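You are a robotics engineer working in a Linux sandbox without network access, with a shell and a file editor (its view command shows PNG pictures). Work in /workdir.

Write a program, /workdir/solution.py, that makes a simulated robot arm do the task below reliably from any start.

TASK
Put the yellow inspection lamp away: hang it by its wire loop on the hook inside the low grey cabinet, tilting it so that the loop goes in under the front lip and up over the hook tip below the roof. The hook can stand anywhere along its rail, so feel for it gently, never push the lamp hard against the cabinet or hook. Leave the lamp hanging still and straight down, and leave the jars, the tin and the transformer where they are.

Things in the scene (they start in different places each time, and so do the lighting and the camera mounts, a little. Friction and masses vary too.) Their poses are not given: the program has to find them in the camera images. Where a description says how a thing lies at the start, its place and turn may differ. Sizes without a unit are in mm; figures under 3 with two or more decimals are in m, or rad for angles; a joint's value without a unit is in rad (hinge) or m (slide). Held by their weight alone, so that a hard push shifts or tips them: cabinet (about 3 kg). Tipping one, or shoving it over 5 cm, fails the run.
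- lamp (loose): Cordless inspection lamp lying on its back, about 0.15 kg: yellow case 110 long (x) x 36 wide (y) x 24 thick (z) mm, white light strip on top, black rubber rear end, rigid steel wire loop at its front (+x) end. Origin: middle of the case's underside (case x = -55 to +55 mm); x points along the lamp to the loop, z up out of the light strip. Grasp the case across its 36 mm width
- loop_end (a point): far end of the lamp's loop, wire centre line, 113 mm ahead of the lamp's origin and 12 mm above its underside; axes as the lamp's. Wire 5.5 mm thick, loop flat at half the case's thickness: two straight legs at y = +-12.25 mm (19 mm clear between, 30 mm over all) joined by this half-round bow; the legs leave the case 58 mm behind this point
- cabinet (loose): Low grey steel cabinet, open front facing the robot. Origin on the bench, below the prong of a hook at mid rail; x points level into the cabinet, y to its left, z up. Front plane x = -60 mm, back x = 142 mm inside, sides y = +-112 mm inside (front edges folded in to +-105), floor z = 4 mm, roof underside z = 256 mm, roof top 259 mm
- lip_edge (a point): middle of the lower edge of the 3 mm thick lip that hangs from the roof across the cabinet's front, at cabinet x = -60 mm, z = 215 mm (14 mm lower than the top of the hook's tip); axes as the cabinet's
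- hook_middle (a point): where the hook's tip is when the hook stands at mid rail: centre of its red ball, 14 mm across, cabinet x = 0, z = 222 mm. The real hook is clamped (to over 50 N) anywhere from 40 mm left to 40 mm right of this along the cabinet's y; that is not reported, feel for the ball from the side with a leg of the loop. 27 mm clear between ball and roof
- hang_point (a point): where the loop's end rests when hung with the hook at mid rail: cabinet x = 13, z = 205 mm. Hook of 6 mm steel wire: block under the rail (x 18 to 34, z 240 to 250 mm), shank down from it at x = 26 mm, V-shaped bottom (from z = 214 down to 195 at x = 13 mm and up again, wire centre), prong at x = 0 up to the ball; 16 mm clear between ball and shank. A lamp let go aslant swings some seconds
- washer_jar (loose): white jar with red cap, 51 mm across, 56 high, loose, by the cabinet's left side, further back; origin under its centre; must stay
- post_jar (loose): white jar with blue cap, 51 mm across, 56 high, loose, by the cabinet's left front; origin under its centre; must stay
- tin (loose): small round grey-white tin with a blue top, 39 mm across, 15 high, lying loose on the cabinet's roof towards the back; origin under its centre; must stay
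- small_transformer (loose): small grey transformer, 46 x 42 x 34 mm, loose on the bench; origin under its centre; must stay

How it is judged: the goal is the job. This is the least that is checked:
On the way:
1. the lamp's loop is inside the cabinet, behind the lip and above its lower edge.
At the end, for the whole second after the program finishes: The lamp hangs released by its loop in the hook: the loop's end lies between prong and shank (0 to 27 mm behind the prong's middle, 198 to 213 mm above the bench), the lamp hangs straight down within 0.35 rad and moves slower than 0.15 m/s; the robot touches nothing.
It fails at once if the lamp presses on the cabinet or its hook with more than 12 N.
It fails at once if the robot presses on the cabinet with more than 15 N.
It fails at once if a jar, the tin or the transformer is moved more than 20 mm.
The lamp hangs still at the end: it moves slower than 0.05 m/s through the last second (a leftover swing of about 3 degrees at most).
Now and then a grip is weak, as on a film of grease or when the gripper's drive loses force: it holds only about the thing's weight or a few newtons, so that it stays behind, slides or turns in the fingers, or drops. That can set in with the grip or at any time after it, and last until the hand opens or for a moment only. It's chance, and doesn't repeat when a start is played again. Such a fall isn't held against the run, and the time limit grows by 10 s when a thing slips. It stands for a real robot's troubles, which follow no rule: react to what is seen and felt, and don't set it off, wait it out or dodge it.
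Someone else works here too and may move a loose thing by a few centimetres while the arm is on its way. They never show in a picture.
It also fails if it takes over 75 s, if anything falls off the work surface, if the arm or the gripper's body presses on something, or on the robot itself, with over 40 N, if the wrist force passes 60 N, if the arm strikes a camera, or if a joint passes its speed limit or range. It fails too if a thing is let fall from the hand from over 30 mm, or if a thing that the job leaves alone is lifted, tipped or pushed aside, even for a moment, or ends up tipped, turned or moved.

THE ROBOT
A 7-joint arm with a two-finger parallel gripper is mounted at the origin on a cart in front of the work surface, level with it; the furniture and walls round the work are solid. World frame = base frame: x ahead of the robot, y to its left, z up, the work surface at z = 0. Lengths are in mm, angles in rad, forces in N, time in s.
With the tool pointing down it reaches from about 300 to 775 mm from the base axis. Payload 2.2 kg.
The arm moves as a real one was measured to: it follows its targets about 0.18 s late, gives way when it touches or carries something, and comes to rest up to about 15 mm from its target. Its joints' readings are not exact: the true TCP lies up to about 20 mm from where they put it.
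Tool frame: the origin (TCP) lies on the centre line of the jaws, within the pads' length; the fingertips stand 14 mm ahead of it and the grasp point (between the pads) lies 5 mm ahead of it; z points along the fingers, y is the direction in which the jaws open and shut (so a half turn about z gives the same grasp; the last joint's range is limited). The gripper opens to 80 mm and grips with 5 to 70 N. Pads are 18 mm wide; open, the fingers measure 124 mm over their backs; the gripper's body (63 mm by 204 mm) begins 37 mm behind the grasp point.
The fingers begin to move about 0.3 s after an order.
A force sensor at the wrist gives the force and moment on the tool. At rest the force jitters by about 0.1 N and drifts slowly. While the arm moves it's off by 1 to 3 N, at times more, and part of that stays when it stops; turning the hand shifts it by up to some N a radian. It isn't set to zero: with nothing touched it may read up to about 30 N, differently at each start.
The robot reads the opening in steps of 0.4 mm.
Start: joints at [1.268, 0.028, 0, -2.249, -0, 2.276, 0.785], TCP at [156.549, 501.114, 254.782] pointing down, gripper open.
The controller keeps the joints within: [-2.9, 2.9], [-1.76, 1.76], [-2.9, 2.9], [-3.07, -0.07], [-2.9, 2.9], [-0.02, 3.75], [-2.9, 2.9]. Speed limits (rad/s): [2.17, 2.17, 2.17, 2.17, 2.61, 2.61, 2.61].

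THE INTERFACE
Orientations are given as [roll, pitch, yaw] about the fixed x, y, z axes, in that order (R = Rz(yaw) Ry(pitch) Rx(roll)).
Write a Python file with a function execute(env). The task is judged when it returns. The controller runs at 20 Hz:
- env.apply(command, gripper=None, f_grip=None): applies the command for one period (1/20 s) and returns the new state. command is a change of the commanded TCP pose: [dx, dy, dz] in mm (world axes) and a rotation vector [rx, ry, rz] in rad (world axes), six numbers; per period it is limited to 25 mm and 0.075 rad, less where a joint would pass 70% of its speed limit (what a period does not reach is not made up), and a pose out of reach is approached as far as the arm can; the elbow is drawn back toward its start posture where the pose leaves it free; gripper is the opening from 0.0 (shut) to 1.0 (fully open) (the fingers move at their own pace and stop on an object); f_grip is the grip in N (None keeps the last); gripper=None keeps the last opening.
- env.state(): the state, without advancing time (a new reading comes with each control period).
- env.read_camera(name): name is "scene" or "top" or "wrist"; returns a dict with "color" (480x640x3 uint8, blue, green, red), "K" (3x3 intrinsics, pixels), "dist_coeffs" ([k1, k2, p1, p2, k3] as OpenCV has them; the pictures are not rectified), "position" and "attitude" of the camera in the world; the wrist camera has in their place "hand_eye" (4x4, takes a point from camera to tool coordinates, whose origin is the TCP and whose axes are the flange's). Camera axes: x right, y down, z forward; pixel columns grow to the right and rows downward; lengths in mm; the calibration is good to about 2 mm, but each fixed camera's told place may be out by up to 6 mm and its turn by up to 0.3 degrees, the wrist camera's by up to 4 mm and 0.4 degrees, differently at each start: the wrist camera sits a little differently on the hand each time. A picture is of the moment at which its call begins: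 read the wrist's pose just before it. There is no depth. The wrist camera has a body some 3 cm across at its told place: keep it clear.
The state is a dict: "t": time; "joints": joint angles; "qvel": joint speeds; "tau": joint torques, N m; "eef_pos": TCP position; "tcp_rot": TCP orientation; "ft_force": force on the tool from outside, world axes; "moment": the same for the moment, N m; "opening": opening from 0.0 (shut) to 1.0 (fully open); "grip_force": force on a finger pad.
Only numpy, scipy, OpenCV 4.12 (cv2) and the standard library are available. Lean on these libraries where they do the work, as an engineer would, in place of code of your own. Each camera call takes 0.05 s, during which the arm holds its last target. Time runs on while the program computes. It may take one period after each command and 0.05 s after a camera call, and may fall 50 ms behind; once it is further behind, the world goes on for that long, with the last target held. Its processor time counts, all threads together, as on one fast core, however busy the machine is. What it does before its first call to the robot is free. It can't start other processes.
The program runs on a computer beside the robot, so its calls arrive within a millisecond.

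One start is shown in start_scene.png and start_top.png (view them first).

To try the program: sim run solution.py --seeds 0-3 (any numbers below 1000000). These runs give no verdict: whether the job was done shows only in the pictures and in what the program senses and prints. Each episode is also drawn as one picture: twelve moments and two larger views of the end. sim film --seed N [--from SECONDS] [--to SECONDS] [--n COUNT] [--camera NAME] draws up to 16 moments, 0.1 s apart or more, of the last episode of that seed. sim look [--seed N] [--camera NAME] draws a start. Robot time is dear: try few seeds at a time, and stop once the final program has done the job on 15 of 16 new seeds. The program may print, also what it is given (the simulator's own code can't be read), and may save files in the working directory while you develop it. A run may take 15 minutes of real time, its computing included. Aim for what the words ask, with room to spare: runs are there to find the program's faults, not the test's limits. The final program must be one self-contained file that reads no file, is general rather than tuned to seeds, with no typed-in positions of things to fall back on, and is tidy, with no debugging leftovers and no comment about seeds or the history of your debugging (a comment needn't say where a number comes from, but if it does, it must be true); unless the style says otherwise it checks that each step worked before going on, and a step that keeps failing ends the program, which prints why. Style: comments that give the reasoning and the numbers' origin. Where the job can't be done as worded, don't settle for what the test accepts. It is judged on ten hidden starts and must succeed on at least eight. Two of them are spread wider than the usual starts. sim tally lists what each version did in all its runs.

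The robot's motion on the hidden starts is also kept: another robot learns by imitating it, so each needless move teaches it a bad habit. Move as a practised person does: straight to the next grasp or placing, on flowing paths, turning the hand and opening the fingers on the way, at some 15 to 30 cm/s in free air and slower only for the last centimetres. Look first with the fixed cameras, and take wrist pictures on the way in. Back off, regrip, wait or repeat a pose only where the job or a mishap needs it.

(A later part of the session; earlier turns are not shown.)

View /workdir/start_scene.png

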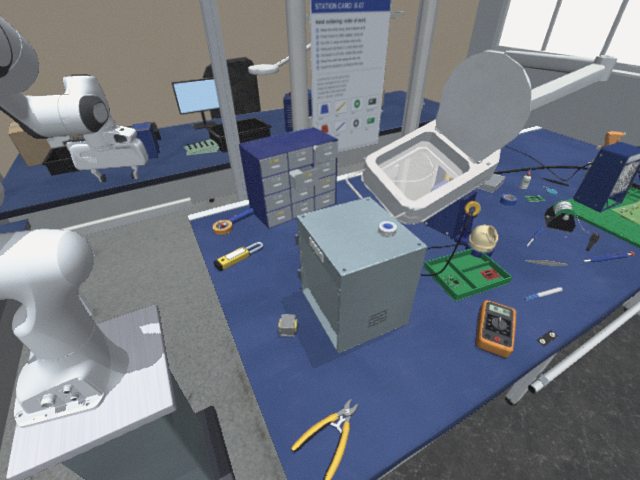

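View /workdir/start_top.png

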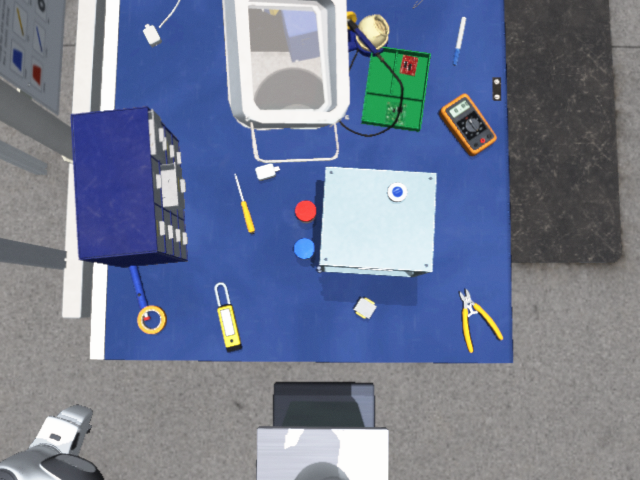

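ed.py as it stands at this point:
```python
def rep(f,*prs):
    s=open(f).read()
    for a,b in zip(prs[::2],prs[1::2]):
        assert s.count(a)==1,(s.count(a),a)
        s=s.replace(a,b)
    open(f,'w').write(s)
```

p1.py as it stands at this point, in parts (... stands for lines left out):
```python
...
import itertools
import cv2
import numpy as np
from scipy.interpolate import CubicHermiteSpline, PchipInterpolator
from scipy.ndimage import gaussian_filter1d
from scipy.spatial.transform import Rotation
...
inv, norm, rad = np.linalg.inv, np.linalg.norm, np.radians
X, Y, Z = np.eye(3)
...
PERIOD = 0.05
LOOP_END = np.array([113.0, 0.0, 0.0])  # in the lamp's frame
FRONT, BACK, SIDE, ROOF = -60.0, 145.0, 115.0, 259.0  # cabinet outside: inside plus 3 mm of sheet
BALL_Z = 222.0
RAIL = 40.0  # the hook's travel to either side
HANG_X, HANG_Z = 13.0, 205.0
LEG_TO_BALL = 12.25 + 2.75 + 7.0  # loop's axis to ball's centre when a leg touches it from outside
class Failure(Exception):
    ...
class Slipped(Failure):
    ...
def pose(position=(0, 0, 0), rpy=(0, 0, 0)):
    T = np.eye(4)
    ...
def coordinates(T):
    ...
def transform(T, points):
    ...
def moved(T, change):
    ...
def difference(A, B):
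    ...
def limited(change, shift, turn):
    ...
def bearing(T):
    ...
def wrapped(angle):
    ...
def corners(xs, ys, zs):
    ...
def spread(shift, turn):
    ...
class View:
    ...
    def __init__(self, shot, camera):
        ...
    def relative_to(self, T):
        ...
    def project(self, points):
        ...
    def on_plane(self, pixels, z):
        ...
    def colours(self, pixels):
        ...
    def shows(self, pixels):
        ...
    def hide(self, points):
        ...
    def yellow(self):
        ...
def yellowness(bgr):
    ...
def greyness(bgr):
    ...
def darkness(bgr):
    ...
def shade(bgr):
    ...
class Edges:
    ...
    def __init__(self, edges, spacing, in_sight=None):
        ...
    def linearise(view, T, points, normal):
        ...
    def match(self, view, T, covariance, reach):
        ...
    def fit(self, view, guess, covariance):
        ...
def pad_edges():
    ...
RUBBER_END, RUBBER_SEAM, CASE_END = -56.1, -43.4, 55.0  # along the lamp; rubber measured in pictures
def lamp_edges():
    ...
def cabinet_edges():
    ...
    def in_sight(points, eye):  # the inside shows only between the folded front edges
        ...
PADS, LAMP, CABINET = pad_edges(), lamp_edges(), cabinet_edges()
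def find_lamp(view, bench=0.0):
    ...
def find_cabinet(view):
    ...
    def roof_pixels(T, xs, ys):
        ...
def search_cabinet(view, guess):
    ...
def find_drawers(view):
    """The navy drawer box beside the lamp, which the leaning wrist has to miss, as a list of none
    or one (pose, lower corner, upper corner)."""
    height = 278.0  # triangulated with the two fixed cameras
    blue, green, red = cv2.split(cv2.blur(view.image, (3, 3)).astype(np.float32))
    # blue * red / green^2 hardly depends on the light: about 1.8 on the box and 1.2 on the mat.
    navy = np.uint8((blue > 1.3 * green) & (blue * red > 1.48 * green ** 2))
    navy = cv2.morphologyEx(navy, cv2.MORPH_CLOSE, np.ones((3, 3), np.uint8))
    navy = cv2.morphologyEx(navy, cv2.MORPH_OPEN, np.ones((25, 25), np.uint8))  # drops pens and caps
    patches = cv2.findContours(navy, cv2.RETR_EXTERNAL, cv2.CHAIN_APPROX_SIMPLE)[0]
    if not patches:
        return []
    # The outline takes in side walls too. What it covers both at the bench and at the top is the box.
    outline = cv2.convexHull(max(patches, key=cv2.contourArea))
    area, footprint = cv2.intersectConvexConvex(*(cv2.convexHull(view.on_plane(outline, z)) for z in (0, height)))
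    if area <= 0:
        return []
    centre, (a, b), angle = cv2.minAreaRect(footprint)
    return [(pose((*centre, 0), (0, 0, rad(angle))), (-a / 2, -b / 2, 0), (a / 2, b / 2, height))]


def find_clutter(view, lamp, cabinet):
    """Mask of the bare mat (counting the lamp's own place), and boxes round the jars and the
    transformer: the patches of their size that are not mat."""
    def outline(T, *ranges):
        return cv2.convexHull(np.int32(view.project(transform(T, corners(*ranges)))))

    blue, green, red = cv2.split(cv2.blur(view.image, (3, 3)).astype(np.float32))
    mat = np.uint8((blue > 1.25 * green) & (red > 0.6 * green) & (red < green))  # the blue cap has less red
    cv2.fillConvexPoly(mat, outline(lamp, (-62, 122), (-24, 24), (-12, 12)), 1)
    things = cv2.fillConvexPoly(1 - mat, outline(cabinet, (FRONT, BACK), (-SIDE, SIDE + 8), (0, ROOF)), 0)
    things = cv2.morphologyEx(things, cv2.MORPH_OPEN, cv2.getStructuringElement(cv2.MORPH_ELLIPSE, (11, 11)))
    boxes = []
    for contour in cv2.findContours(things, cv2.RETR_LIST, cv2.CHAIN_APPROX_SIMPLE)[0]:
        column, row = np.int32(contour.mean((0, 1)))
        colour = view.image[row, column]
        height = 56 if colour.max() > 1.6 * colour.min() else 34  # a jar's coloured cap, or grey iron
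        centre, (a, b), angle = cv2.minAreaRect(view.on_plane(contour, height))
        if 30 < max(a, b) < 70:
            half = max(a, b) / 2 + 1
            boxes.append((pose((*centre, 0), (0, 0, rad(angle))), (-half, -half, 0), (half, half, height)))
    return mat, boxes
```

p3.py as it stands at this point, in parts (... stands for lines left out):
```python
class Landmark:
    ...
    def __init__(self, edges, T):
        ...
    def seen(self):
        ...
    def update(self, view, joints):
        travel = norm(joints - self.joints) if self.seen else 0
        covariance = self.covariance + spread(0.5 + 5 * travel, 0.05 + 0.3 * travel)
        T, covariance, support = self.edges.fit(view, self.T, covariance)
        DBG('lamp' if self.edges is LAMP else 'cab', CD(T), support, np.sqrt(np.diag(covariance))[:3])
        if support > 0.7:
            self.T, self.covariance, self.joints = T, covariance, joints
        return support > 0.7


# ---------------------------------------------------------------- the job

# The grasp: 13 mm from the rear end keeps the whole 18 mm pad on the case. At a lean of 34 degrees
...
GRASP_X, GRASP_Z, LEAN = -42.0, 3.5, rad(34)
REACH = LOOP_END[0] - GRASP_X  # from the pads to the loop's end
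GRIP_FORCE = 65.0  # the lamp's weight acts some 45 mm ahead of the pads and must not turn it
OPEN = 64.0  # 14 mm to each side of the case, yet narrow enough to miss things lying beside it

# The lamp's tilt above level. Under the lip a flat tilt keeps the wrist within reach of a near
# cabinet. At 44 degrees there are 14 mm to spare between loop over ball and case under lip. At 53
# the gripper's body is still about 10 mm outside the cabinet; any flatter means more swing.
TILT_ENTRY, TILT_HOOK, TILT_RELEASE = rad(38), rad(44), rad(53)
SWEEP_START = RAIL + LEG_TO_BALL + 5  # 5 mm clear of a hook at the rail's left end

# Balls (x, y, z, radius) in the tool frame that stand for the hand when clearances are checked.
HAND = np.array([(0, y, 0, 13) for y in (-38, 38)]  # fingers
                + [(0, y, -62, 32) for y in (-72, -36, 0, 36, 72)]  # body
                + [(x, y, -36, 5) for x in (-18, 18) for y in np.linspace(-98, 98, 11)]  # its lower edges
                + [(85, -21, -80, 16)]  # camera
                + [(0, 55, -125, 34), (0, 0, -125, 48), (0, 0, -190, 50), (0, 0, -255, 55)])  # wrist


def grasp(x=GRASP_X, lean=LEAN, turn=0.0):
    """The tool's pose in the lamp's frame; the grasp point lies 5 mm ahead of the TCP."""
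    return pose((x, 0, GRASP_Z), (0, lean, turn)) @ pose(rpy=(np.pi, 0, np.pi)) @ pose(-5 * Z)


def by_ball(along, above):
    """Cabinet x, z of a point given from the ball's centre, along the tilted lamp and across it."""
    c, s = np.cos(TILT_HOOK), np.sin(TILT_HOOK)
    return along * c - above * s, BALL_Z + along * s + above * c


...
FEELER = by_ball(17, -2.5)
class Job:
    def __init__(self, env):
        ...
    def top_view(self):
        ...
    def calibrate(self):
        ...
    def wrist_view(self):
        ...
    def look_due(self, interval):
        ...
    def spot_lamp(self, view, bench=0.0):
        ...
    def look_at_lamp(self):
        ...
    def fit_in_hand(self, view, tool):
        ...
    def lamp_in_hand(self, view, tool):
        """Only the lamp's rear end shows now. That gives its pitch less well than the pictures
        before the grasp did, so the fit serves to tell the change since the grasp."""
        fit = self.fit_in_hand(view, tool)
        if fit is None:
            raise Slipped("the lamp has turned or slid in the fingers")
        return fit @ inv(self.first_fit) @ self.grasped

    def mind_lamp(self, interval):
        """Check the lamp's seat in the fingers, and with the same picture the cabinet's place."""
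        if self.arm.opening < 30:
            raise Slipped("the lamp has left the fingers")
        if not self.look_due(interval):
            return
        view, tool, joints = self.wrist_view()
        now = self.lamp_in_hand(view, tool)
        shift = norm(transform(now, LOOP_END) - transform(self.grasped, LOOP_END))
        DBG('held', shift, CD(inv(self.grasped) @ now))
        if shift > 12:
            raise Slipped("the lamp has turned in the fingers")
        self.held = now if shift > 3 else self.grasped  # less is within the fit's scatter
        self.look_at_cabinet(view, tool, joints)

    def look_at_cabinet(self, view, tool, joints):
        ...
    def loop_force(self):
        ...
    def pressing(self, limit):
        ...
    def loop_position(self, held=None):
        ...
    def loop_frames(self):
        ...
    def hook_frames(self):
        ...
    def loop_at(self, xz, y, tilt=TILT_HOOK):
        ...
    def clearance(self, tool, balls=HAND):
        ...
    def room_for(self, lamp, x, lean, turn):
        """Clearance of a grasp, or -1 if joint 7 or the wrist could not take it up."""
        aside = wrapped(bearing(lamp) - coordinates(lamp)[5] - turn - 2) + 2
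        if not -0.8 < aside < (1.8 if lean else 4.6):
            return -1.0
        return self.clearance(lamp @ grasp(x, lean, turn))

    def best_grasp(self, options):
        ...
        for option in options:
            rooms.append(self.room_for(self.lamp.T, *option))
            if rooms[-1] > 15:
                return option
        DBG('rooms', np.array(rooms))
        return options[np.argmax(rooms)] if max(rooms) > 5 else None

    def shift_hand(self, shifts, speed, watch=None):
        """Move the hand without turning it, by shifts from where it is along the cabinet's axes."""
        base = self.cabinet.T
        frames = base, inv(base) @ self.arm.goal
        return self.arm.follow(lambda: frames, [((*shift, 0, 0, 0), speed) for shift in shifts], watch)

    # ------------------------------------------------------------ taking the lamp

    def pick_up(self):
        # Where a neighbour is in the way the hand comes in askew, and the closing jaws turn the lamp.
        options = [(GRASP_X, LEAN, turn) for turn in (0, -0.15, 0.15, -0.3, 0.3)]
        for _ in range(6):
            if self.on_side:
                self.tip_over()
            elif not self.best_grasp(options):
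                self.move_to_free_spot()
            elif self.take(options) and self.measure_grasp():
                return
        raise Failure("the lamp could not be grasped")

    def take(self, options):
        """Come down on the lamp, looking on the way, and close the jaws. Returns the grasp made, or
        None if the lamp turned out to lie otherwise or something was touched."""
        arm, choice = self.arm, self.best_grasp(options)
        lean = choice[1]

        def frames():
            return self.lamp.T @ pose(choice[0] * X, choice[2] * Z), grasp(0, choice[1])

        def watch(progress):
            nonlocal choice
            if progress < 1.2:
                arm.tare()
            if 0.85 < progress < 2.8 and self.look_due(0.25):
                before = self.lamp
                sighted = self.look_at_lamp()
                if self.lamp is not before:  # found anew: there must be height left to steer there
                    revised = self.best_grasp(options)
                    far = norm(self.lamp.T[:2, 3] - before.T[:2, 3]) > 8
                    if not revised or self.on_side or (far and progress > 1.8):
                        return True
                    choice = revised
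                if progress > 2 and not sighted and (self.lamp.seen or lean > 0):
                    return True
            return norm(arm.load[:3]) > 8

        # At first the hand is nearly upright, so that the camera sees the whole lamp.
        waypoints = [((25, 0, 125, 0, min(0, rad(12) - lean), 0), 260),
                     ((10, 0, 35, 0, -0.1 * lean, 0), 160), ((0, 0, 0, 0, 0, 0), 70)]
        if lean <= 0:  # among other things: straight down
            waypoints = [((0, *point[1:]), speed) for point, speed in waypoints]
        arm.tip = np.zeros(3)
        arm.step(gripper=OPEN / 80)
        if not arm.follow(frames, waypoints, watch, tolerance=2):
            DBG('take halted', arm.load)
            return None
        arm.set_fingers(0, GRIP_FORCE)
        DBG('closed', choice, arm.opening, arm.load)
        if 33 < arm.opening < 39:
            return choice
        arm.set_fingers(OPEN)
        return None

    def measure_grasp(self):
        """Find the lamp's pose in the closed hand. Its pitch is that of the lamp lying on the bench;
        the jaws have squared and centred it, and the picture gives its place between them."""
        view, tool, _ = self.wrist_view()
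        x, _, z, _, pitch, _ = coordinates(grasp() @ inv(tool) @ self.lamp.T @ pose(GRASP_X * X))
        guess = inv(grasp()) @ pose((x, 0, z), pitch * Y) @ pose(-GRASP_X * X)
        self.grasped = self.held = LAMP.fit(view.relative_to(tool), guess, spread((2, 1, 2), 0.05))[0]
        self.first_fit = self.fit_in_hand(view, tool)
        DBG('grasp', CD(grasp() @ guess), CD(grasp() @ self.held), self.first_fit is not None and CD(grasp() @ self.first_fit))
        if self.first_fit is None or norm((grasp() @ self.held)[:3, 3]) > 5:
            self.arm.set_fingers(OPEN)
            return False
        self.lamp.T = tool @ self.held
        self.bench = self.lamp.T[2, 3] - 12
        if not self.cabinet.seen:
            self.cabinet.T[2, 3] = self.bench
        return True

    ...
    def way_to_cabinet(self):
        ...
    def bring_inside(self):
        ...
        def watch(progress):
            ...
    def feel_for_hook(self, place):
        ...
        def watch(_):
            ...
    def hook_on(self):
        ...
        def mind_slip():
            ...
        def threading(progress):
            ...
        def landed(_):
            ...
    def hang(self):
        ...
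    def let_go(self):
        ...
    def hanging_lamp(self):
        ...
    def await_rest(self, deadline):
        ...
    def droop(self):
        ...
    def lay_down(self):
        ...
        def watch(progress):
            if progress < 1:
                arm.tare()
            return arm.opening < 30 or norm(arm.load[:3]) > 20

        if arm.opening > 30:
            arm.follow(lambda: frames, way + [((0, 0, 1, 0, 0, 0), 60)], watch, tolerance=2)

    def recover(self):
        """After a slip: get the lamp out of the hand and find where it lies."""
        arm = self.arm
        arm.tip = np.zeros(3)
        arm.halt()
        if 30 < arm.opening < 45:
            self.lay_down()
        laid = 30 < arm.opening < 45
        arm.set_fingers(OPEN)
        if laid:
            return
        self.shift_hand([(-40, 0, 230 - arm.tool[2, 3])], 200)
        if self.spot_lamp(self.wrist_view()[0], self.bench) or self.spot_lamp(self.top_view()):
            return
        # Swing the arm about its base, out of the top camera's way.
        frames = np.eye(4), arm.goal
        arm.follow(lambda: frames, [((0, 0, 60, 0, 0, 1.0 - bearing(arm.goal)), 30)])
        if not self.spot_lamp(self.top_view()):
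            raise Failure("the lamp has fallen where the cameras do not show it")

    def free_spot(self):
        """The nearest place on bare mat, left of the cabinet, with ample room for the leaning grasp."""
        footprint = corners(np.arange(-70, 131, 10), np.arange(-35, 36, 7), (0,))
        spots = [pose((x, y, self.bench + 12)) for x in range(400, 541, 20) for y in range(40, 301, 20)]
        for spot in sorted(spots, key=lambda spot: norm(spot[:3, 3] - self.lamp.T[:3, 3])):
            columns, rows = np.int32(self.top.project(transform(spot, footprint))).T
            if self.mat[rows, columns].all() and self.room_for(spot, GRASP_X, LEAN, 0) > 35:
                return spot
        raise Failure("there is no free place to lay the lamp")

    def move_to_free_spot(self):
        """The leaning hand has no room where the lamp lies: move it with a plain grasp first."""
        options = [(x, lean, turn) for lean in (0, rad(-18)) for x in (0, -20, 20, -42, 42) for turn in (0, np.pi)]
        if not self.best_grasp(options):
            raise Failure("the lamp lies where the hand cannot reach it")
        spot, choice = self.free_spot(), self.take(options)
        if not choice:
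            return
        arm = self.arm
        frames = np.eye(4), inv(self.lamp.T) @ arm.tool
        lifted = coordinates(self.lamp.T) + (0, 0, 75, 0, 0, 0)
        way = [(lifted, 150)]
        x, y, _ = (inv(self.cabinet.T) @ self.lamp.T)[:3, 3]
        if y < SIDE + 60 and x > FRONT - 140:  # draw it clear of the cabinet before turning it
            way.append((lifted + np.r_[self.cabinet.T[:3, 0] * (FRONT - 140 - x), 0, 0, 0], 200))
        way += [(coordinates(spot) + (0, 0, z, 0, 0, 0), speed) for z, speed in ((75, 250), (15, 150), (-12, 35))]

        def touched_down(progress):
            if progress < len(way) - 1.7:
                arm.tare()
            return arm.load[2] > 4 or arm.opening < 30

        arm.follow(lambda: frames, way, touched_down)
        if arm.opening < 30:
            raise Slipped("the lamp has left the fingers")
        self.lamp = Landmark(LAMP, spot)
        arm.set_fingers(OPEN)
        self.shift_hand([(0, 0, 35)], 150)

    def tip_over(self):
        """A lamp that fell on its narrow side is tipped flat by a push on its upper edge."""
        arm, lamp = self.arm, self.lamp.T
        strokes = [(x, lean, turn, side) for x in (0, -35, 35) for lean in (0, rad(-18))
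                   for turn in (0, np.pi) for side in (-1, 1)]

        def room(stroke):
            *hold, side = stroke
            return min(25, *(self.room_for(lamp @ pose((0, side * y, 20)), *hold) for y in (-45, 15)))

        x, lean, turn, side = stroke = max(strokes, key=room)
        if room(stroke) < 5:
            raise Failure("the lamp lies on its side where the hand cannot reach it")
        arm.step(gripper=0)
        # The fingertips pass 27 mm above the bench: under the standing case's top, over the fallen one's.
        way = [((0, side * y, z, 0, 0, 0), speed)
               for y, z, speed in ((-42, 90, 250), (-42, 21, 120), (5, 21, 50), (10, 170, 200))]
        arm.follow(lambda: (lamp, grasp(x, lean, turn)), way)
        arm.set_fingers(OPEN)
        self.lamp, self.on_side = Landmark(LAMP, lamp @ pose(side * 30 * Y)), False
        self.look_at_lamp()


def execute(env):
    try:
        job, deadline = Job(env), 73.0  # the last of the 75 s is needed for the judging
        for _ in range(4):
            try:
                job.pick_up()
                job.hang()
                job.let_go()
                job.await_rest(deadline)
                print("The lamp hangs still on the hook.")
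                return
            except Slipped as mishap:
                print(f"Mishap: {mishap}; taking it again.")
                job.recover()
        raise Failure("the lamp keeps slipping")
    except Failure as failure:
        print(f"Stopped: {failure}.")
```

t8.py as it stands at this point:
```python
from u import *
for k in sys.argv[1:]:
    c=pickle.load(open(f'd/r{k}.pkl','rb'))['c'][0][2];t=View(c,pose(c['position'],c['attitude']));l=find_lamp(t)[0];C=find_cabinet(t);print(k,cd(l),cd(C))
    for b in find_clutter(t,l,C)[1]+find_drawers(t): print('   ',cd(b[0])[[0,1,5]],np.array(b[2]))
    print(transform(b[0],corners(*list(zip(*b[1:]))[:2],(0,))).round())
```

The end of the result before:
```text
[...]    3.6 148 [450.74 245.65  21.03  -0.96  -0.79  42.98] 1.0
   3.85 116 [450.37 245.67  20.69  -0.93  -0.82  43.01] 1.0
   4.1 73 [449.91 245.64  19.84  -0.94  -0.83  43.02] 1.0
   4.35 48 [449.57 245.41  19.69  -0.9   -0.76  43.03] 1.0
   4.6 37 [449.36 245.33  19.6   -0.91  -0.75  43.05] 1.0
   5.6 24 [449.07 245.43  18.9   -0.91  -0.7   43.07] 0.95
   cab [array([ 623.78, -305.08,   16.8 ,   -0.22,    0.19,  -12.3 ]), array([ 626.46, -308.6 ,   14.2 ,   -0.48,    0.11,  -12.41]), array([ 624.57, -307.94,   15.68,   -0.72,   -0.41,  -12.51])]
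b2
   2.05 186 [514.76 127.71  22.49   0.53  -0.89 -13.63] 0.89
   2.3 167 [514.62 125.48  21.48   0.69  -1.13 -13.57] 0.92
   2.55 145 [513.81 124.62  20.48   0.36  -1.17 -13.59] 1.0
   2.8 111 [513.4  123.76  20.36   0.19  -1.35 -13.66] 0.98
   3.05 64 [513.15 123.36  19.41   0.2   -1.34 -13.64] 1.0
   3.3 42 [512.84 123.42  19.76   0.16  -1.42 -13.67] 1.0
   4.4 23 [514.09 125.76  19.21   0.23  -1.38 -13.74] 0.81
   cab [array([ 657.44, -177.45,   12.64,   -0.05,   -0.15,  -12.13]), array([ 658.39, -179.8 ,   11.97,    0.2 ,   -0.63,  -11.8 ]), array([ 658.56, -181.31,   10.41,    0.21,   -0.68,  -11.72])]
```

```bash
cd /workdir; cp p3.py p3_old.py; python3 - <<'E'
from ed import rep
def between(f,a,b,new):
    s=open(f).read();i=s.index(a);j=s.index(b,i);open(f,'w').write(s[:i]+new+s[j:])
rep('p1.py','''    """The navy drawer box beside the lamp, which the leaning wrist has to miss, as a list of none
    or one (pose, lower corner, upper corner)."""''','''    """Boxes, each (pose, lower corner, upper corner), round the navy chest of drawers beside the
    lamp, which the leaning wrist has to miss."""''')
between('p1.py',"    # The outline takes in side walls too.","def find_clutter",'''    centre, (length, depth), angle = cv2.minAreaRect(view.on_plane(max(patches, key=cv2.contourArea), height))
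    if length < depth:
        length, depth, angle = depth, length, angle + 90
    # The handles stand out 12 mm, and a drawer in the middle column is open by 45 mm.
    halves = [(length / 2, depth / 2 + 12), (length / 6, depth / 2 + 57)]
    return [(pose((*centre, 0), (0, 0, rad(angle))), (-x, -y, 0), (x, y, height)) for x, y in halves]


''')
rep('p1.py',"half = max(a, b) / 2 + 1\n","half = max(a, b, 51) / 2  # a cap may look smaller than its jar\n")
between('p3.py','''# Balls (x, y, z, radius)''','def by_ball','''# Grasps as (x along the lamp, lean, turn), the preferred first. Only LEANING serves to hang the
# lamp. The others need less room, and serve to move a lamp that lies close to something.
LEANING = (GRASP_X, LEAN, 0.0)
GRASPS = [LEANING, (GRASP_X, LEAN / 2, 0.0)] + [
    (x, lean, turn) for x in (GRASP_X, 0, -GRASP_X) for lean in (0, rad(-18)) for turn in (0, np.pi)]

# Balls (x, y, z, radius) that stand for the robot when clearances are checked: the hand in the tool
# frame, and the forearm's end about the top of the wrist, with x pointing away from the base.
HAND = np.array([(0, y, 0, 13) for y in (-38, 38)]  # fingers
                + [(0, y, -62, 32) for y in (-72, -36, 0, 36, 72)]  # body
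                + [(x, y, -36, 5) for x in (-18, 18) for y in np.linspace(-98, 98, 11)]  # its lower edges
                + [(85, -21, -80, 16)]  # camera
                + [(0, 55, -125, 34), (0, 0, -125, 48), (0, 0, -190, 50), (0, 0, -255, 55)])  # wrist
FOREARM = np.array([(-80, 0, 25, 60), (-80, 80, 25, 55)])


def grasp(x=GRASP_X, lean=LEAN, turn=0.0):
    """The tool's pose in the lamp's frame; the grasp point lies 5 mm ahead of the TCP."""
    return pose((x, 0, GRASP_Z), (0, lean, turn)) @ pose(rpy=(np.pi, 0, np.pi)) @ pose(-5 * Z)


''')
between('p3.py','''        return self.clearance(lamp @ grasp(x, lean, turn))''','    def shift_hand','''        tool = lamp @ grasp(x, lean, turn)
        wrist = tool @ pose(-210 * Z)
        return min(self.clearance(tool), self.clearance(pose(wrist[:3, 3], bearing(wrist) * Z), FOREARM))

    def best_grasp(self, margin):
        """The first grasp that has the margin of room, else the roomiest."""
        rooms = []
        for option in GRASPS:
            rooms.append(self.room_for(self.lamp.T, *option))
            if rooms[-1] > margin:
                break
        DBG('rooms', np.array(rooms))
        if max(rooms) < 0:
            raise Failure("the lamp lies where the hand cannot reach it")
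        return GRASPS[np.argmax(rooms)]

''')
between('p3.py','''    def pick_up(self):''','    def measure_grasp','''    def pick_up(self):
        # The margin covers the top camera's error; a grasp that has fitted before needs none.
        margin = 0 if self.lamp.seen else 15
        for _ in range(6):
            if self.on_side:
                self.tip_over()
                continue
            choice, margin = self.take(margin), 20
            if choice == LEANING:
                if self.measure_grasp():
                    return
            elif choice:
                self.move_to_free_spot()
        raise Failure("the lamp could not be grasped")

    def take(self, margin):
        """Come down on the lamp, looking on the way, and close the jaws. Returns the grasp made, or
        None if the lamp turned out to lie otherwise or something was touched."""
        arm, choice, sighted = self.arm, self.best_grasp(margin), False

        def frames():
            return self.lamp.T @ pose(choice[0] * X, choice[2] * Z), grasp(0, choice[1])

        def watch(progress):
            nonlocal choice, sighted
            left = len(way) - progress  # 2 at the viewpoint, 1 just above the lamp
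            if left > 1.8:
                arm.tare()
            if 0.2 < left < 2.15 and self.look_due(0.25):
                before, in_view = self.lamp, self.look_at_lamp()
                sighted |= in_view
                if self.on_side or not (in_view or left > (1 if sighted else 1.6)):
                    return True
                if self.lamp is not before:  # found anew: there must be height left to steer there
                    if left < 1.2 and norm(self.lamp.T[:2, 3] - before.T[:2, 3]) > 8:
                        return True
                    if self.room_for(self.lamp.T, *choice) < 0:
                        turn, choice = choice[2], self.best_grasp(margin)
                        return choice[2] != turn
            return left < 2.3 and norm(arm.load[:3]) > 8

        x, lean, turn = choice
        base, offset = frames()
        here = coordinates(inv(base) @ arm.tool @ inv(offset))
        way = [(np.zeros(6), 70)]
        astride = all(np.abs(here[[0, 1, 2, 5]]) < (50, 8, 50, 0.12))
        if not (astride and self.lamp.seen and self.look_at_lamp()):
            # At the viewpoint the hand is upright over the lamp's near end: the camera sees all of it.
            back = GRASP_X - x * np.cos(turn) + 125 * min(lean, 0)
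            way = [((back, 0, 125, 0, -max(lean, 0), 0), 260), ((0, 0, 35, 0, -0.15 * max(lean, 0), 0), 160)] + way
            if here[2] < 50:  # first lift the fingers clear
                way.insert(0, ((*here[:2], 60, *here[3:]), 180))
        arm.tip = np.zeros(3)
        arm.tare()
        arm.step(gripper=OPEN / 80)
        if not arm.follow(frames, way, watch, tolerance=2):
            DBG('take halted', arm.load)
            if not sighted and len(way) > 1:
                self.search_lamp()
            return None
        arm.set_fingers(0, GRIP_FORCE)
        DBG('closed', choice, arm.opening, arm.load)
        if 33 < arm.opening < 39:
            return choice
        arm.set_fingers(OPEN)
        return None

''')
rep('p3.py','''        if self.arm.opening < 30:
            raise Slipped("the lamp has left the fingers")
        if not self.look_due(interval):''','''        self.mind_grip()
        if not self.look_due(interval):''',
'''    def mind_lamp(self, interval):''','''    def mind_grip(self):
        if self.arm.opening < 30:
            raise Slipped("the lamp has left the fingers")
        if self.arm.state["grip_force"] < GRIP_FORCE / 3:
            raise Slipped("the grip has lost its force")

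    def mind_lamp(self, interval):''',
'''            self.T, self.covariance, self.joints = T, covariance, joints
        return support > 0.7
''','''            self.T, self.covariance, self.joints = T, covariance, joints
        return support > 0.7

    def put(self, T):
        """The thing was laid down at about T. What is known of the bench's slope still holds."""
        self.T, self.covariance = T, self.covariance + spread((5, 3, 1), (0, 0, 2))
''')
between('p3.py','''    def recover(self):''','    def tip_over','''    def recover(self):
        """After a slip: get the lamp out of the hand and find where it lies."""
        arm = self.arm
        arm.tip = np.zeros(3)
        arm.halt()
        if 30 < arm.opening < 45:
            self.lay_down()
        arm.set_fingers(OPEN)
        if norm((arm.tool @ self.grasped - self.lamp.T)[:3, 3]) < 90:  # laid down, or stayed behind
            self.lamp.put(self.lamp.T)
        else:
            self.search_lamp()

    def search_lamp(self):
        """Look for a fallen lamp from above. If the arm hides it, the upright hand's camera should
        see it. Failing that, swing the arm about its base, out of the top camera's way."""
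        arm = self.arm
        if self.spot_lamp(self.top_view()):
            return
        x, y, _, _, _, yaw = coordinates(arm.goal @ inv(grasp(0, 0)))
        viewpoint = coordinates(pose((x, y, 170), yaw * Z) @ pose(-50 * X))
        arm.follow(lambda: (np.eye(4), grasp(0, 0)), [(viewpoint, 200)], tolerance=10)
        if self.spot_lamp(self.wrist_view()[0], self.bench) or self.spot_lamp(self.top_view()):
            return
        frames = np.eye(4), pose((330, 0, 330), wrapped(yaw - bearing(arm.goal)) * Z) @ grasp(0, 0)
        aside = [coordinates(pose(rpy=turn * Z) @ frames[1] @ inv(grasp(0, 0))) for turn in (bearing(arm.goal), 1.2)]
        arm.follow(lambda: (np.eye(4), grasp(0, 0)), [(point, 260) for point in aside])
        if not self.spot_lamp(self.top_view()):
            raise Failure("the lamp has fallen where the cameras do not show it")

    def bare(self, lamp):
        """Whether the first top picture shows only mat within 12 mm of a lamp at this pose."""
        footprint = corners(np.arange(-68, 129, 7), np.arange(-30, 31, 6), (0,))
        pixels = np.float32(self.top.project([transform(lamp, footprint)]))
        return cv2.remap(self.mat, pixels, None, cv2.INTER_NEAREST).all()

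    def free_spot(self):
        """The nearest place on bare mat, left of the cabinet, with ample room for the leaning grasp."""
        lamp = self.lamp.T
        x, y, _, _, _, yaw = coordinates(lamp)
        places = corners(np.arange(400, 541, 20), np.arange(40, 301, 20), (np.clip(yaw, -0.2, 0.2),))
        for place in places[norm(places[:, :2] - (x, y), axis=1).argsort()]:
            # Shifted in its own plane, the lamp keeps to the bench as the joint readings have it.
            spot = lamp @ inv(pose((x, y, 0), yaw * Z)) @ pose((*place[:2], 0), place[2] * Z)
            if self.bare(spot) and self.room_for(spot, *LEANING) > 28:
                return spot
        raise Failure("there is no free place to lay the lamp")

    def move_to_free_spot(self):
        """Move the grasped lamp to where the leaning hand has room, and let go of it there."""
        arm, start, spot = self.arm, coordinates(self.lamp.T), self.free_spot()
        self.grasped = inv(arm.tool) @ self.lamp.T
        end = coordinates(spot)
        between = np.linspace(start, end, 6)[2:]
        if abs(end[5] - start[5]) < 0.7 and all(self.bare(pose(p[:3], p[3:])) for p in between):
            way = [(start + share * (end - start) + (0, 0, 12, 0, 0, 0), 120) for share in (0.1, 0.95)]
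        else:  # high enough to pass over the jars
            way = [(start + (0, 0, 75, 0, 0, 0), 150)]
            x, y, _ = (inv(self.cabinet.T) @ self.lamp.T)[:3, 3]
            if y < SIDE + 60 and x > FRONT - 140:  # draw it clear of the cabinet before turning it
                way.append((way[0][0] + np.r_[self.cabinet.T[:3, 0] * (FRONT - 140 - x), 0, 0, 0], 200))
            way += [(end + (0, 0, z, 0, 0, 0), speed) for z, speed in ((75, 250), (12, 150))]
        way.append((end, 50))

        def touched_down(progress):
            if progress < len(way) - 1:
                arm.tare()
            return arm.load[2] > 4 or arm.opening < 30

        arm.follow(lambda: (np.eye(4), inv(self.grasped)), way, touched_down, tolerance=3)
        self.lamp.put(spot)
        arm.set_fingers(OPEN)

''')
rep('p3.py','''                job.recover()
''','''                deadline += 10
                job.recover()
''','''        frames = np.eye(4), pose((330, 0, 330), wrapped(yaw - bearing(arm.goal)) * Z) @ grasp(0, 0)
        aside = [coordinates(pose(rpy=turn * Z) @ frames[1] @ inv(grasp(0, 0))) for turn in (bearing(arm.goal), 1.2)]
        arm.follow(lambda: (np.eye(4), grasp(0, 0)), [(point, 260) for point in aside])
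''','''        drawn_in = pose((350, 0, 300), (yaw - bearing(arm.goal)) * Z)
        turns = np.linspace(bearing(arm.goal), 1.2, 4)
        arm.follow(lambda: frames, [(coordinates(pose(rpy=turn * Z) @ drawn_in), 260) for turn in turns[1:]])
''','''        x, y, _, _, _, yaw = coordinates(arm.goal @ inv(grasp(0, 0)))
''','''        frames = np.eye(4), grasp(0, 0)
        x, y, _, _, _, yaw = coordinates(arm.goal @ inv(frames[1]))
''','''arm.follow(lambda: (np.eye(4), grasp(0, 0)), [(viewpoint''','''arm.follow(lambda: frames, [(viewpoint''')
E
python3 t8.py 0 1 | grep -A4 278; cat bat.py | head -60; sim --help 2>&1 | head -30
```

```text
    [695.76 431.74   5.71] [162.02  92.93 278.  ]
    [695.76 431.74   5.71] [ 54.01 137.93 278.  ]
[[656. 289.   0.]
 [628. 564.   0.]
 [763. 300.   0.]
 [736. 574.   0.]]
--
    [687.09 437.4    5.91] [161.    92.36 278.  ]
    [687.09 437.4    5.91] [ 53.67 137.36 278.  ]
[[648. 295.   0.]
 [620. 569.   0.]
 [755. 306.   0.]
 [726. 580.   0.]]
from ikm import *
from base import pose,inv
import sys
np.set_printoptions(precision=2,suppress=True,linewidth=190)
EE=pose((0,0,205.4),(0,0,-np.pi/4))
def bj(q):
    N=len(q);T=np.tile(np.eye(4),(N,1,1));Z=[];P=[]
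    for j,(a,d,p) in enumerate(DH):
        c,s,ca,sa=np.cos(q[:,j]),np.sin(q[:,j]),np.cos(p),np.sin(p);A=np.zeros((N,4,4))
        A[:,0,0]=c;A[:,0,1]=-s;A[:,0,3]=a;A[:,1,0]=s*ca;A[:,1,1]=c*ca;A[:,1,2]=-sa;A[:,1,3]=-d*sa;A[:,2,0]=s*sa;A[:,2,1]=c*sa;A[:,2,2]=ca;A[:,2,3]=d*ca;A[:,3,3]=1
        T=T@A;Z.append(T[:,:3,2]);P.append(T[:,:3,3])
    T=T@EE;Z=np.stack(Z,1);P=np.stack(P,1)
    return T,np.concatenate([np.cross(Z,T[:,None,:3,3]-P)/1000,Z],2).transpose(0,2,1),P
def err(G,T): return np.c_[(G[:,:3,3]-T[:,:3,3])/1000,Ro.from_matrix(G[:,:3,:3]@T[:,:3,:3].transpose(0,2,1)).as_rotvec()]
def bstep(q,G):
    x=q.copy();T=bj(x)[0];e=err(G,T)
    e[:,:3]/=np.maximum(1,np.linalg.norm(e[:,:3],axis=1,keepdims=True)/.025);e[:,3:]/=np.maximum(1,np.linalg.norm(e[:,3:],axis=1,keepdims=True)/.075)
    G=T.copy();G[:,:3,3]+=e[:,:3]*1000;G[:,:3,:3]=Ro.from_rotvec(e[:,3:]).as_matrix()@T[:,:3,:3]
    for i in range(8):
        T,J,_=bj(x);Jt=J.transpose(0,2,1);Jp=Jt@np.linalg.inv(J@Jt+1e-4*np.eye(6))
        x=np.clip(x+(Jp@err(G,T)[...,None]+.03/8*(np.eye(7)-Jp@J)@((q0-x)*WN)[...,None])[...,0],LO+.05,HI-.05)
    s=np.max(np.abs(x-q)/VM,1,keepdims=True);return q+(x-q)/np.maximum(1,s),s[:,0]
def run(W,desc,show=()):
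    N=len(W[0][1]);q=np.tile(q0,(N,1));A=bj(q)[0];bad=np.zeros(N,bool)
    for nm,B,d in W:
        B=np.array(B);e=err(B,A);n=int(d*20);E=np.zeros(N);SM=np.zeros(N)
        for i in range(1,n+1):
            u=i/n;G=A.copy();G[:,:3,3]+=e[:,:3]*1000*u;G[:,:3,:3]=Ro.from_rotvec(e[:,3:]*u).as_matrix()@A[:,:3,:3]
            q,s=bstep(q,G);T,J,P=bj(q);r=err(G,T);r=np.linalg.norm(r[:,:3],axis=1)*1000+150*np.linalg.norm(r[:,3:],axis=1);E=np.maximum(E,r);SM=np.maximum(SM,s)
        A=B;sg=np.linalg.svd(J)[1][:,-1];lim=(q<LO+.055)|(q>HI-.055)
        print(f'{nm:8} err>1:{(E>1).sum():3} max {E.max():5.1f} end {r.max():5.1f} spd {np.median(SM):.2f} {SM.max():.2f} sig {sg.min():.3f} {np.median(sg):.3f} lim',lim.sum(0),'wz',P[:,5,2].min().round(),'wr',np.hypot(*P[:,5,:2].T).min().round(),'ez',P[:,3,2].min().round())
        if nm in show:
            for i in np.r_[0:8,np.argsort(-E)[:5]]: print('     ',desc[i],q[i],E[i].round(1),P[i,3].round(),P[i,5].round())
rg=np.random.default_rng(0);N=100
D=np.c_[rg.uniform(500,690,N),rg.uniform(-320,-50,N),rg.uniform(-.33,.15,N),rg.uniform(-40,40,N)]
LA=[pose((rg.uniform(400,560),rg.uniform(100,300),0),(0,0,rg.uniform(-.9,.9))) for i in range(N)]
CA=[pose((*d[:2],0),(0,0,d[2])) for d in D]
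def grip(al,flip): return pose((-42,0,14),(0,np.radians(al-90),0))@pose(rpy=(np.pi,0,np.pi*flip))@pose((0,0,-5))
def at(G,x,y,z,th,yaw=0):
    y=np.broadcast_to(y,N);yaw=np.broadcast_to(yaw,N)
    return [C@pose((x,y[i],z),(0,-np.radians(th),yaw[i]))@pose((-113,0,-12))@G for i,C in enumerate(CA)]
H=D[:,3]
if __name__=='__main__':
  G=grip(122,1)
  run([('pre',[pose((0,0,80))@L@G for L in LA],3),('grasp',[L@G for L in LA],2),('lift',[pose((0,0,80))@L@G for L in LA],.5),('entry',at(G,-80,70,195,30),2.5),('in',at(G,14,70,232,40),1.5),('feel',at(G,14,H+22,232,40),3),('over',at(G,14,H,240,42),2),('seat',at(G,14,H,206,45),1.5),('rel',at(G,13,H,205,55),1.5),('out',at(G,-30,H,205,55),3)],D,['rel'])
  G=grip(90,0)
  dl=np.arctan2(D[:,1]+70,D[:,0]-200)-D[:,2]
  for off in(.5,.9):
   run([('pre',[pose((0,0,80))@L@G for L in LA],3),('grasp',[L@G for L in LA],2),('lift',[pose((0,0,80))@L@G for L in LA],.5),('via',at(G,-90,170,230,35,np.maximum(dl+off,0)),2),('via2',at(G,-90,120,220,55,np.maximum(dl+off,0)),1.5),('entry',at(G,-70,70,195,55),1.5),('in',at(G,14,70,232,55),1.5),('feel',at(G,14,H+22,232,55),3),('over',at(G,14,H,240,55),2),('seat',at(G,14,H,206,58),1.5),('rel',at(G,13,H,205,68),1.5),('out',at(G,-30,H,205,68),3)],D,['feel','rel'])
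usage: sim [-h] {run,look,film,tally} ...

positional arguments:
  {run,look,film,tally}

options:
  -h, --help            show this help message and exit
```

```bash
cd /workdir; cat > t12.py <<'E'
exec(open('p1.py').read()+open('p2.py').read()+open('p3.py').read())
import pickle,time
np.set_printoptions(precision=1,suppress=True,linewidth=190)
def DBG(*a):
    if a[0]=='rooms': print('   rooms',a[1],end=' ')
def CD(T): c=coordinates(T);c[3:]*=57.3;return c
class Stop(Exception):pass
def job(k):
    L=pickle.load(open(f'd/r{k}.pkl','rb'))
    class E:
        def state(s):return L['c'][0][1]
        def read_camera(s,n):return L['c'][0 if n=='top' else 1][2]
        def apply(s,*a,**k):return s.state()
    return Job(E())
def test(j):
    def follow(frames,way,*a,**k):
        b,o=frames();pl=lambda p:b@pose(p[:3],p[3:])@o
        path,t=j.arm.plan(pl,coordinates(inv(b)@j.arm.goal@inv(o)),way);ts=np.linspace(0,t[-1],60);c=[j.clearance(pl(path(x))) for x in ts]
        print('path',round(min(c)),'at',np.interp(ts[np.argmin(c)],t,range(4)).round(2),end=' ');raise Stop
    j.arm.follow=follow;print(CD(j.lamp.T)[[0,1,5]],end='')
    try:j.take(15)
    except Stop:pass
    except Failure as f:print(f)
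    if j.room_for(j.lamp.T,*LEANING)<15:
        t=time.time();print('spot',CD(j.free_spot())[[0,1,5]],round(time.time()-t,3),end='')
    print()
if __name__=='__main__':
  for k in range(6):test(job(k))
  j=job(1)
  for x in(470,510,550):
    for y in(120,200,260,300):
        for a in(-.6,0,.6):
            j.lamp.T=pose((x,y,12),(0,0,a));test(j)
E
python3 t12.py
```

```text
[506.6 253.1  13.1]   rooms [-12.    7.5  56.5] path 57 at 2.8 spot [480.  220.   11.5] 0.011
[487.5 275.3  -3.5]   rooms [-19.    2.7  23.1] path 23 at 3.0 spot [440.  240.   -3.5] 0.016
[489.5 138.8 -14.4]   rooms [87.1] path 81 at 0.76 
[429.9 265.2   8.4]   rooms [-19.1  32.7] path 33 at 3.0 spot [400.  220.    8.4] 0.014
[433.5 245.6  42. ]   rooms [-28.9  38.3] path 38 at 3.0 spot [460.  220.   11.5] 0.008
[523.3 123.9 -21.9]   rooms [87.2] path 55 at 0.72 
[470.  120.  -34.4]   rooms [-12.4  56.2] path 56 at 3.0 spot [460.  140.  -11.5] 0.003
[470. 120.   0.]   rooms [35.9] path 36 at 3.0 
[470.  120.   34.4]   rooms [48.9] path 49 at 3.0 
[470.  200.  -34.4]   rooms [41.2] path 40 at 1.7 
[470. 200.   0.]   rooms [48.2] path 48 at 3.0 
[470.  200.   34.4]   rooms [17.2] path 17 at 3.0 
[470.  260.  -34.4]   rooms [-1.7 10.2 23.1] path 23 at 1.08 spot [440.  240.  -11.5] 0.006
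[470. 260.   0.]   rooms [ 4.4 21.2] path 21 at 3.0 spot [440. 240.   0.] 0.006
[470.  260.   34.4]   rooms [-42.5   7.8  80.3] path 80 at 3.0 spot [460.  220.   11.5] 0.01
[470.  300.  -34.4]   rooms [-23.9   2.6  19. ] path 19 at 1.03 spot [420.  260.  -11.5] 0.013
[470. 300.   0.]   rooms [-22.4 -11.5   8.6   8.6   2.9  -1.   16.1] path 16 at 3.0 spot [440. 240.   0.] 0.014
[470.  300.   34.4]   rooms [-55.  -15.4  42.5] path 43 at 3.0 spot [460.  220.   11.5] 0.019
[510.  120.  -34.4]   rooms [-24.1  29.5] path 30 at 3.0 spot [500.  160.  -11.5] 0.004
[510. 120.   0.]   rooms [32.7] path 33 at 3.0 
[510.  120.   34.4]   rooms [10.2 22.4] path 22 at 3.0 spot [500.  120.   11.5] 0.002
[510.  200.  -34.4]   rooms [23.9] path 16 at 0.87 
[510. 200.   0.]   rooms [32.8] path 33 at 3.0 
[510.  200.   34.4]   rooms [ 9.2 28.2] path 28 at 3.0 spot [480.  200.   11.5] 0.003
[510.  260.  -34.4]   rooms [-24.  -28.1 -13.1 -13.1  -5.   -1.  -21.  -21.  -29.4  -1.    1.6   1.6  -8.9  -1. ] path -31 at 1.21 spot [460.  220.  -11.5] 0.013
[510. 260.   0.]   rooms [-19.7  -0.5  35.8] path 36 at 1.04 spot [460. 220.   0.] 0.015
[510.  260.   34.4]   rooms [-38.4  -5.2  56. ] path 56 at 2.78 spot [460.  220.   11.5] 0.015
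[510.  300.  -34.4]   rooms [-32.  -34.  -17.2 -17.2  -5.   -1.  -34.  -32.  -32.   -1.  -32.  -32.  -34.   -1. ] the lamp lies where the hand cannot reach it
spot [440.  240.  -11.5] 0.017
[510. 300.   0.]   rooms [-34.  -25.4  14.3  -6.4   4.2  -1.  -15.8 -15.8   9.8  -1.  -34.  -32.  -31.3  -1. ] path 14 at 3.0 spot [440. 240.   0.] 0.018
[510.  300.   34.4]   rooms [-55.  -45.1  25.7] path 26 at 2.78 spot [460.  220.   11.5] 0.018
[550.  120.  -34.4]   rooms [-27.2  16.5] path 17 at 3.0 spot [540.  160.  -11.5] 0.002
[550. 120.   0.]   rooms [10.2 26.8] path 27 at 3.0 spot [520. 140.   0.] 0.003
[550.  120.   34.4]   rooms [-17.  -10.5  -5.   -5.    5.   -1.   -5.5  -5.5 -10.4  -1.   -5.5  -5.5  -8.8  -1. ] path 5 at 2.05 spot [500.  120.   11.5] 0.004
[550.  200.  -34.4]   rooms [27.9] path -7 at 0.78 
[550. 200.   0.]   rooms [18.2] path 18 at 3.0 
[550.  200.   34.4]   rooms [-16.1   2.7  -2.9  -2.9   8.3  -1.   -0.3  -0.3   1.3  -1.    9.9  -8.1  17.1] path 17 at 2.01 spot [480.  200.   11.5] 0.008
[550.  260.  -34.4]   rooms [-19.9 -31.4 -33.1 -32.  -32.   -1.  -16.9 -16.9 -31.9  -1.   -9.6  -9.6  -4.8  -1. ] the lamp lies where the hand cannot reach it
spot [480.  200.  -11.5] 0.014
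[550. 260.   0.]   rooms [-32.  -23.5  -4.   -4.   15.9] path 16 at 2.02 spot [480. 200.   0.] 0.016
[550.  260.   34.4]   rooms [-44.9  -1.2  36.4] path 36 at 0.95 spot [480.  200.   11.5] 0.016
[550.  300.  -34.4]   rooms [-32.  -34.  -34.  -33.2 -32.   -1.  -34.  -32.  -34.   -1.  -29.6 -29.6 -35.5  -1. ] the lamp lies where the hand cannot reach it
spot [460.  220.  -11.5] 0.016
[550. 300.   0.]   rooms [-55.  -34.  -14.4 -14.4  11.8  -1.  -34.  -32.  -29.3  -1.  -34.  -32.  -34.   -1. ] path 12 at 2.04 spot [460. 220.   0.] 0.019
[550.  300.   34.4]   rooms [-55.  -41.    1.8 -16.   36. ] path 36 at 2.11 spot [460.  220.   11.5] 0.017
```

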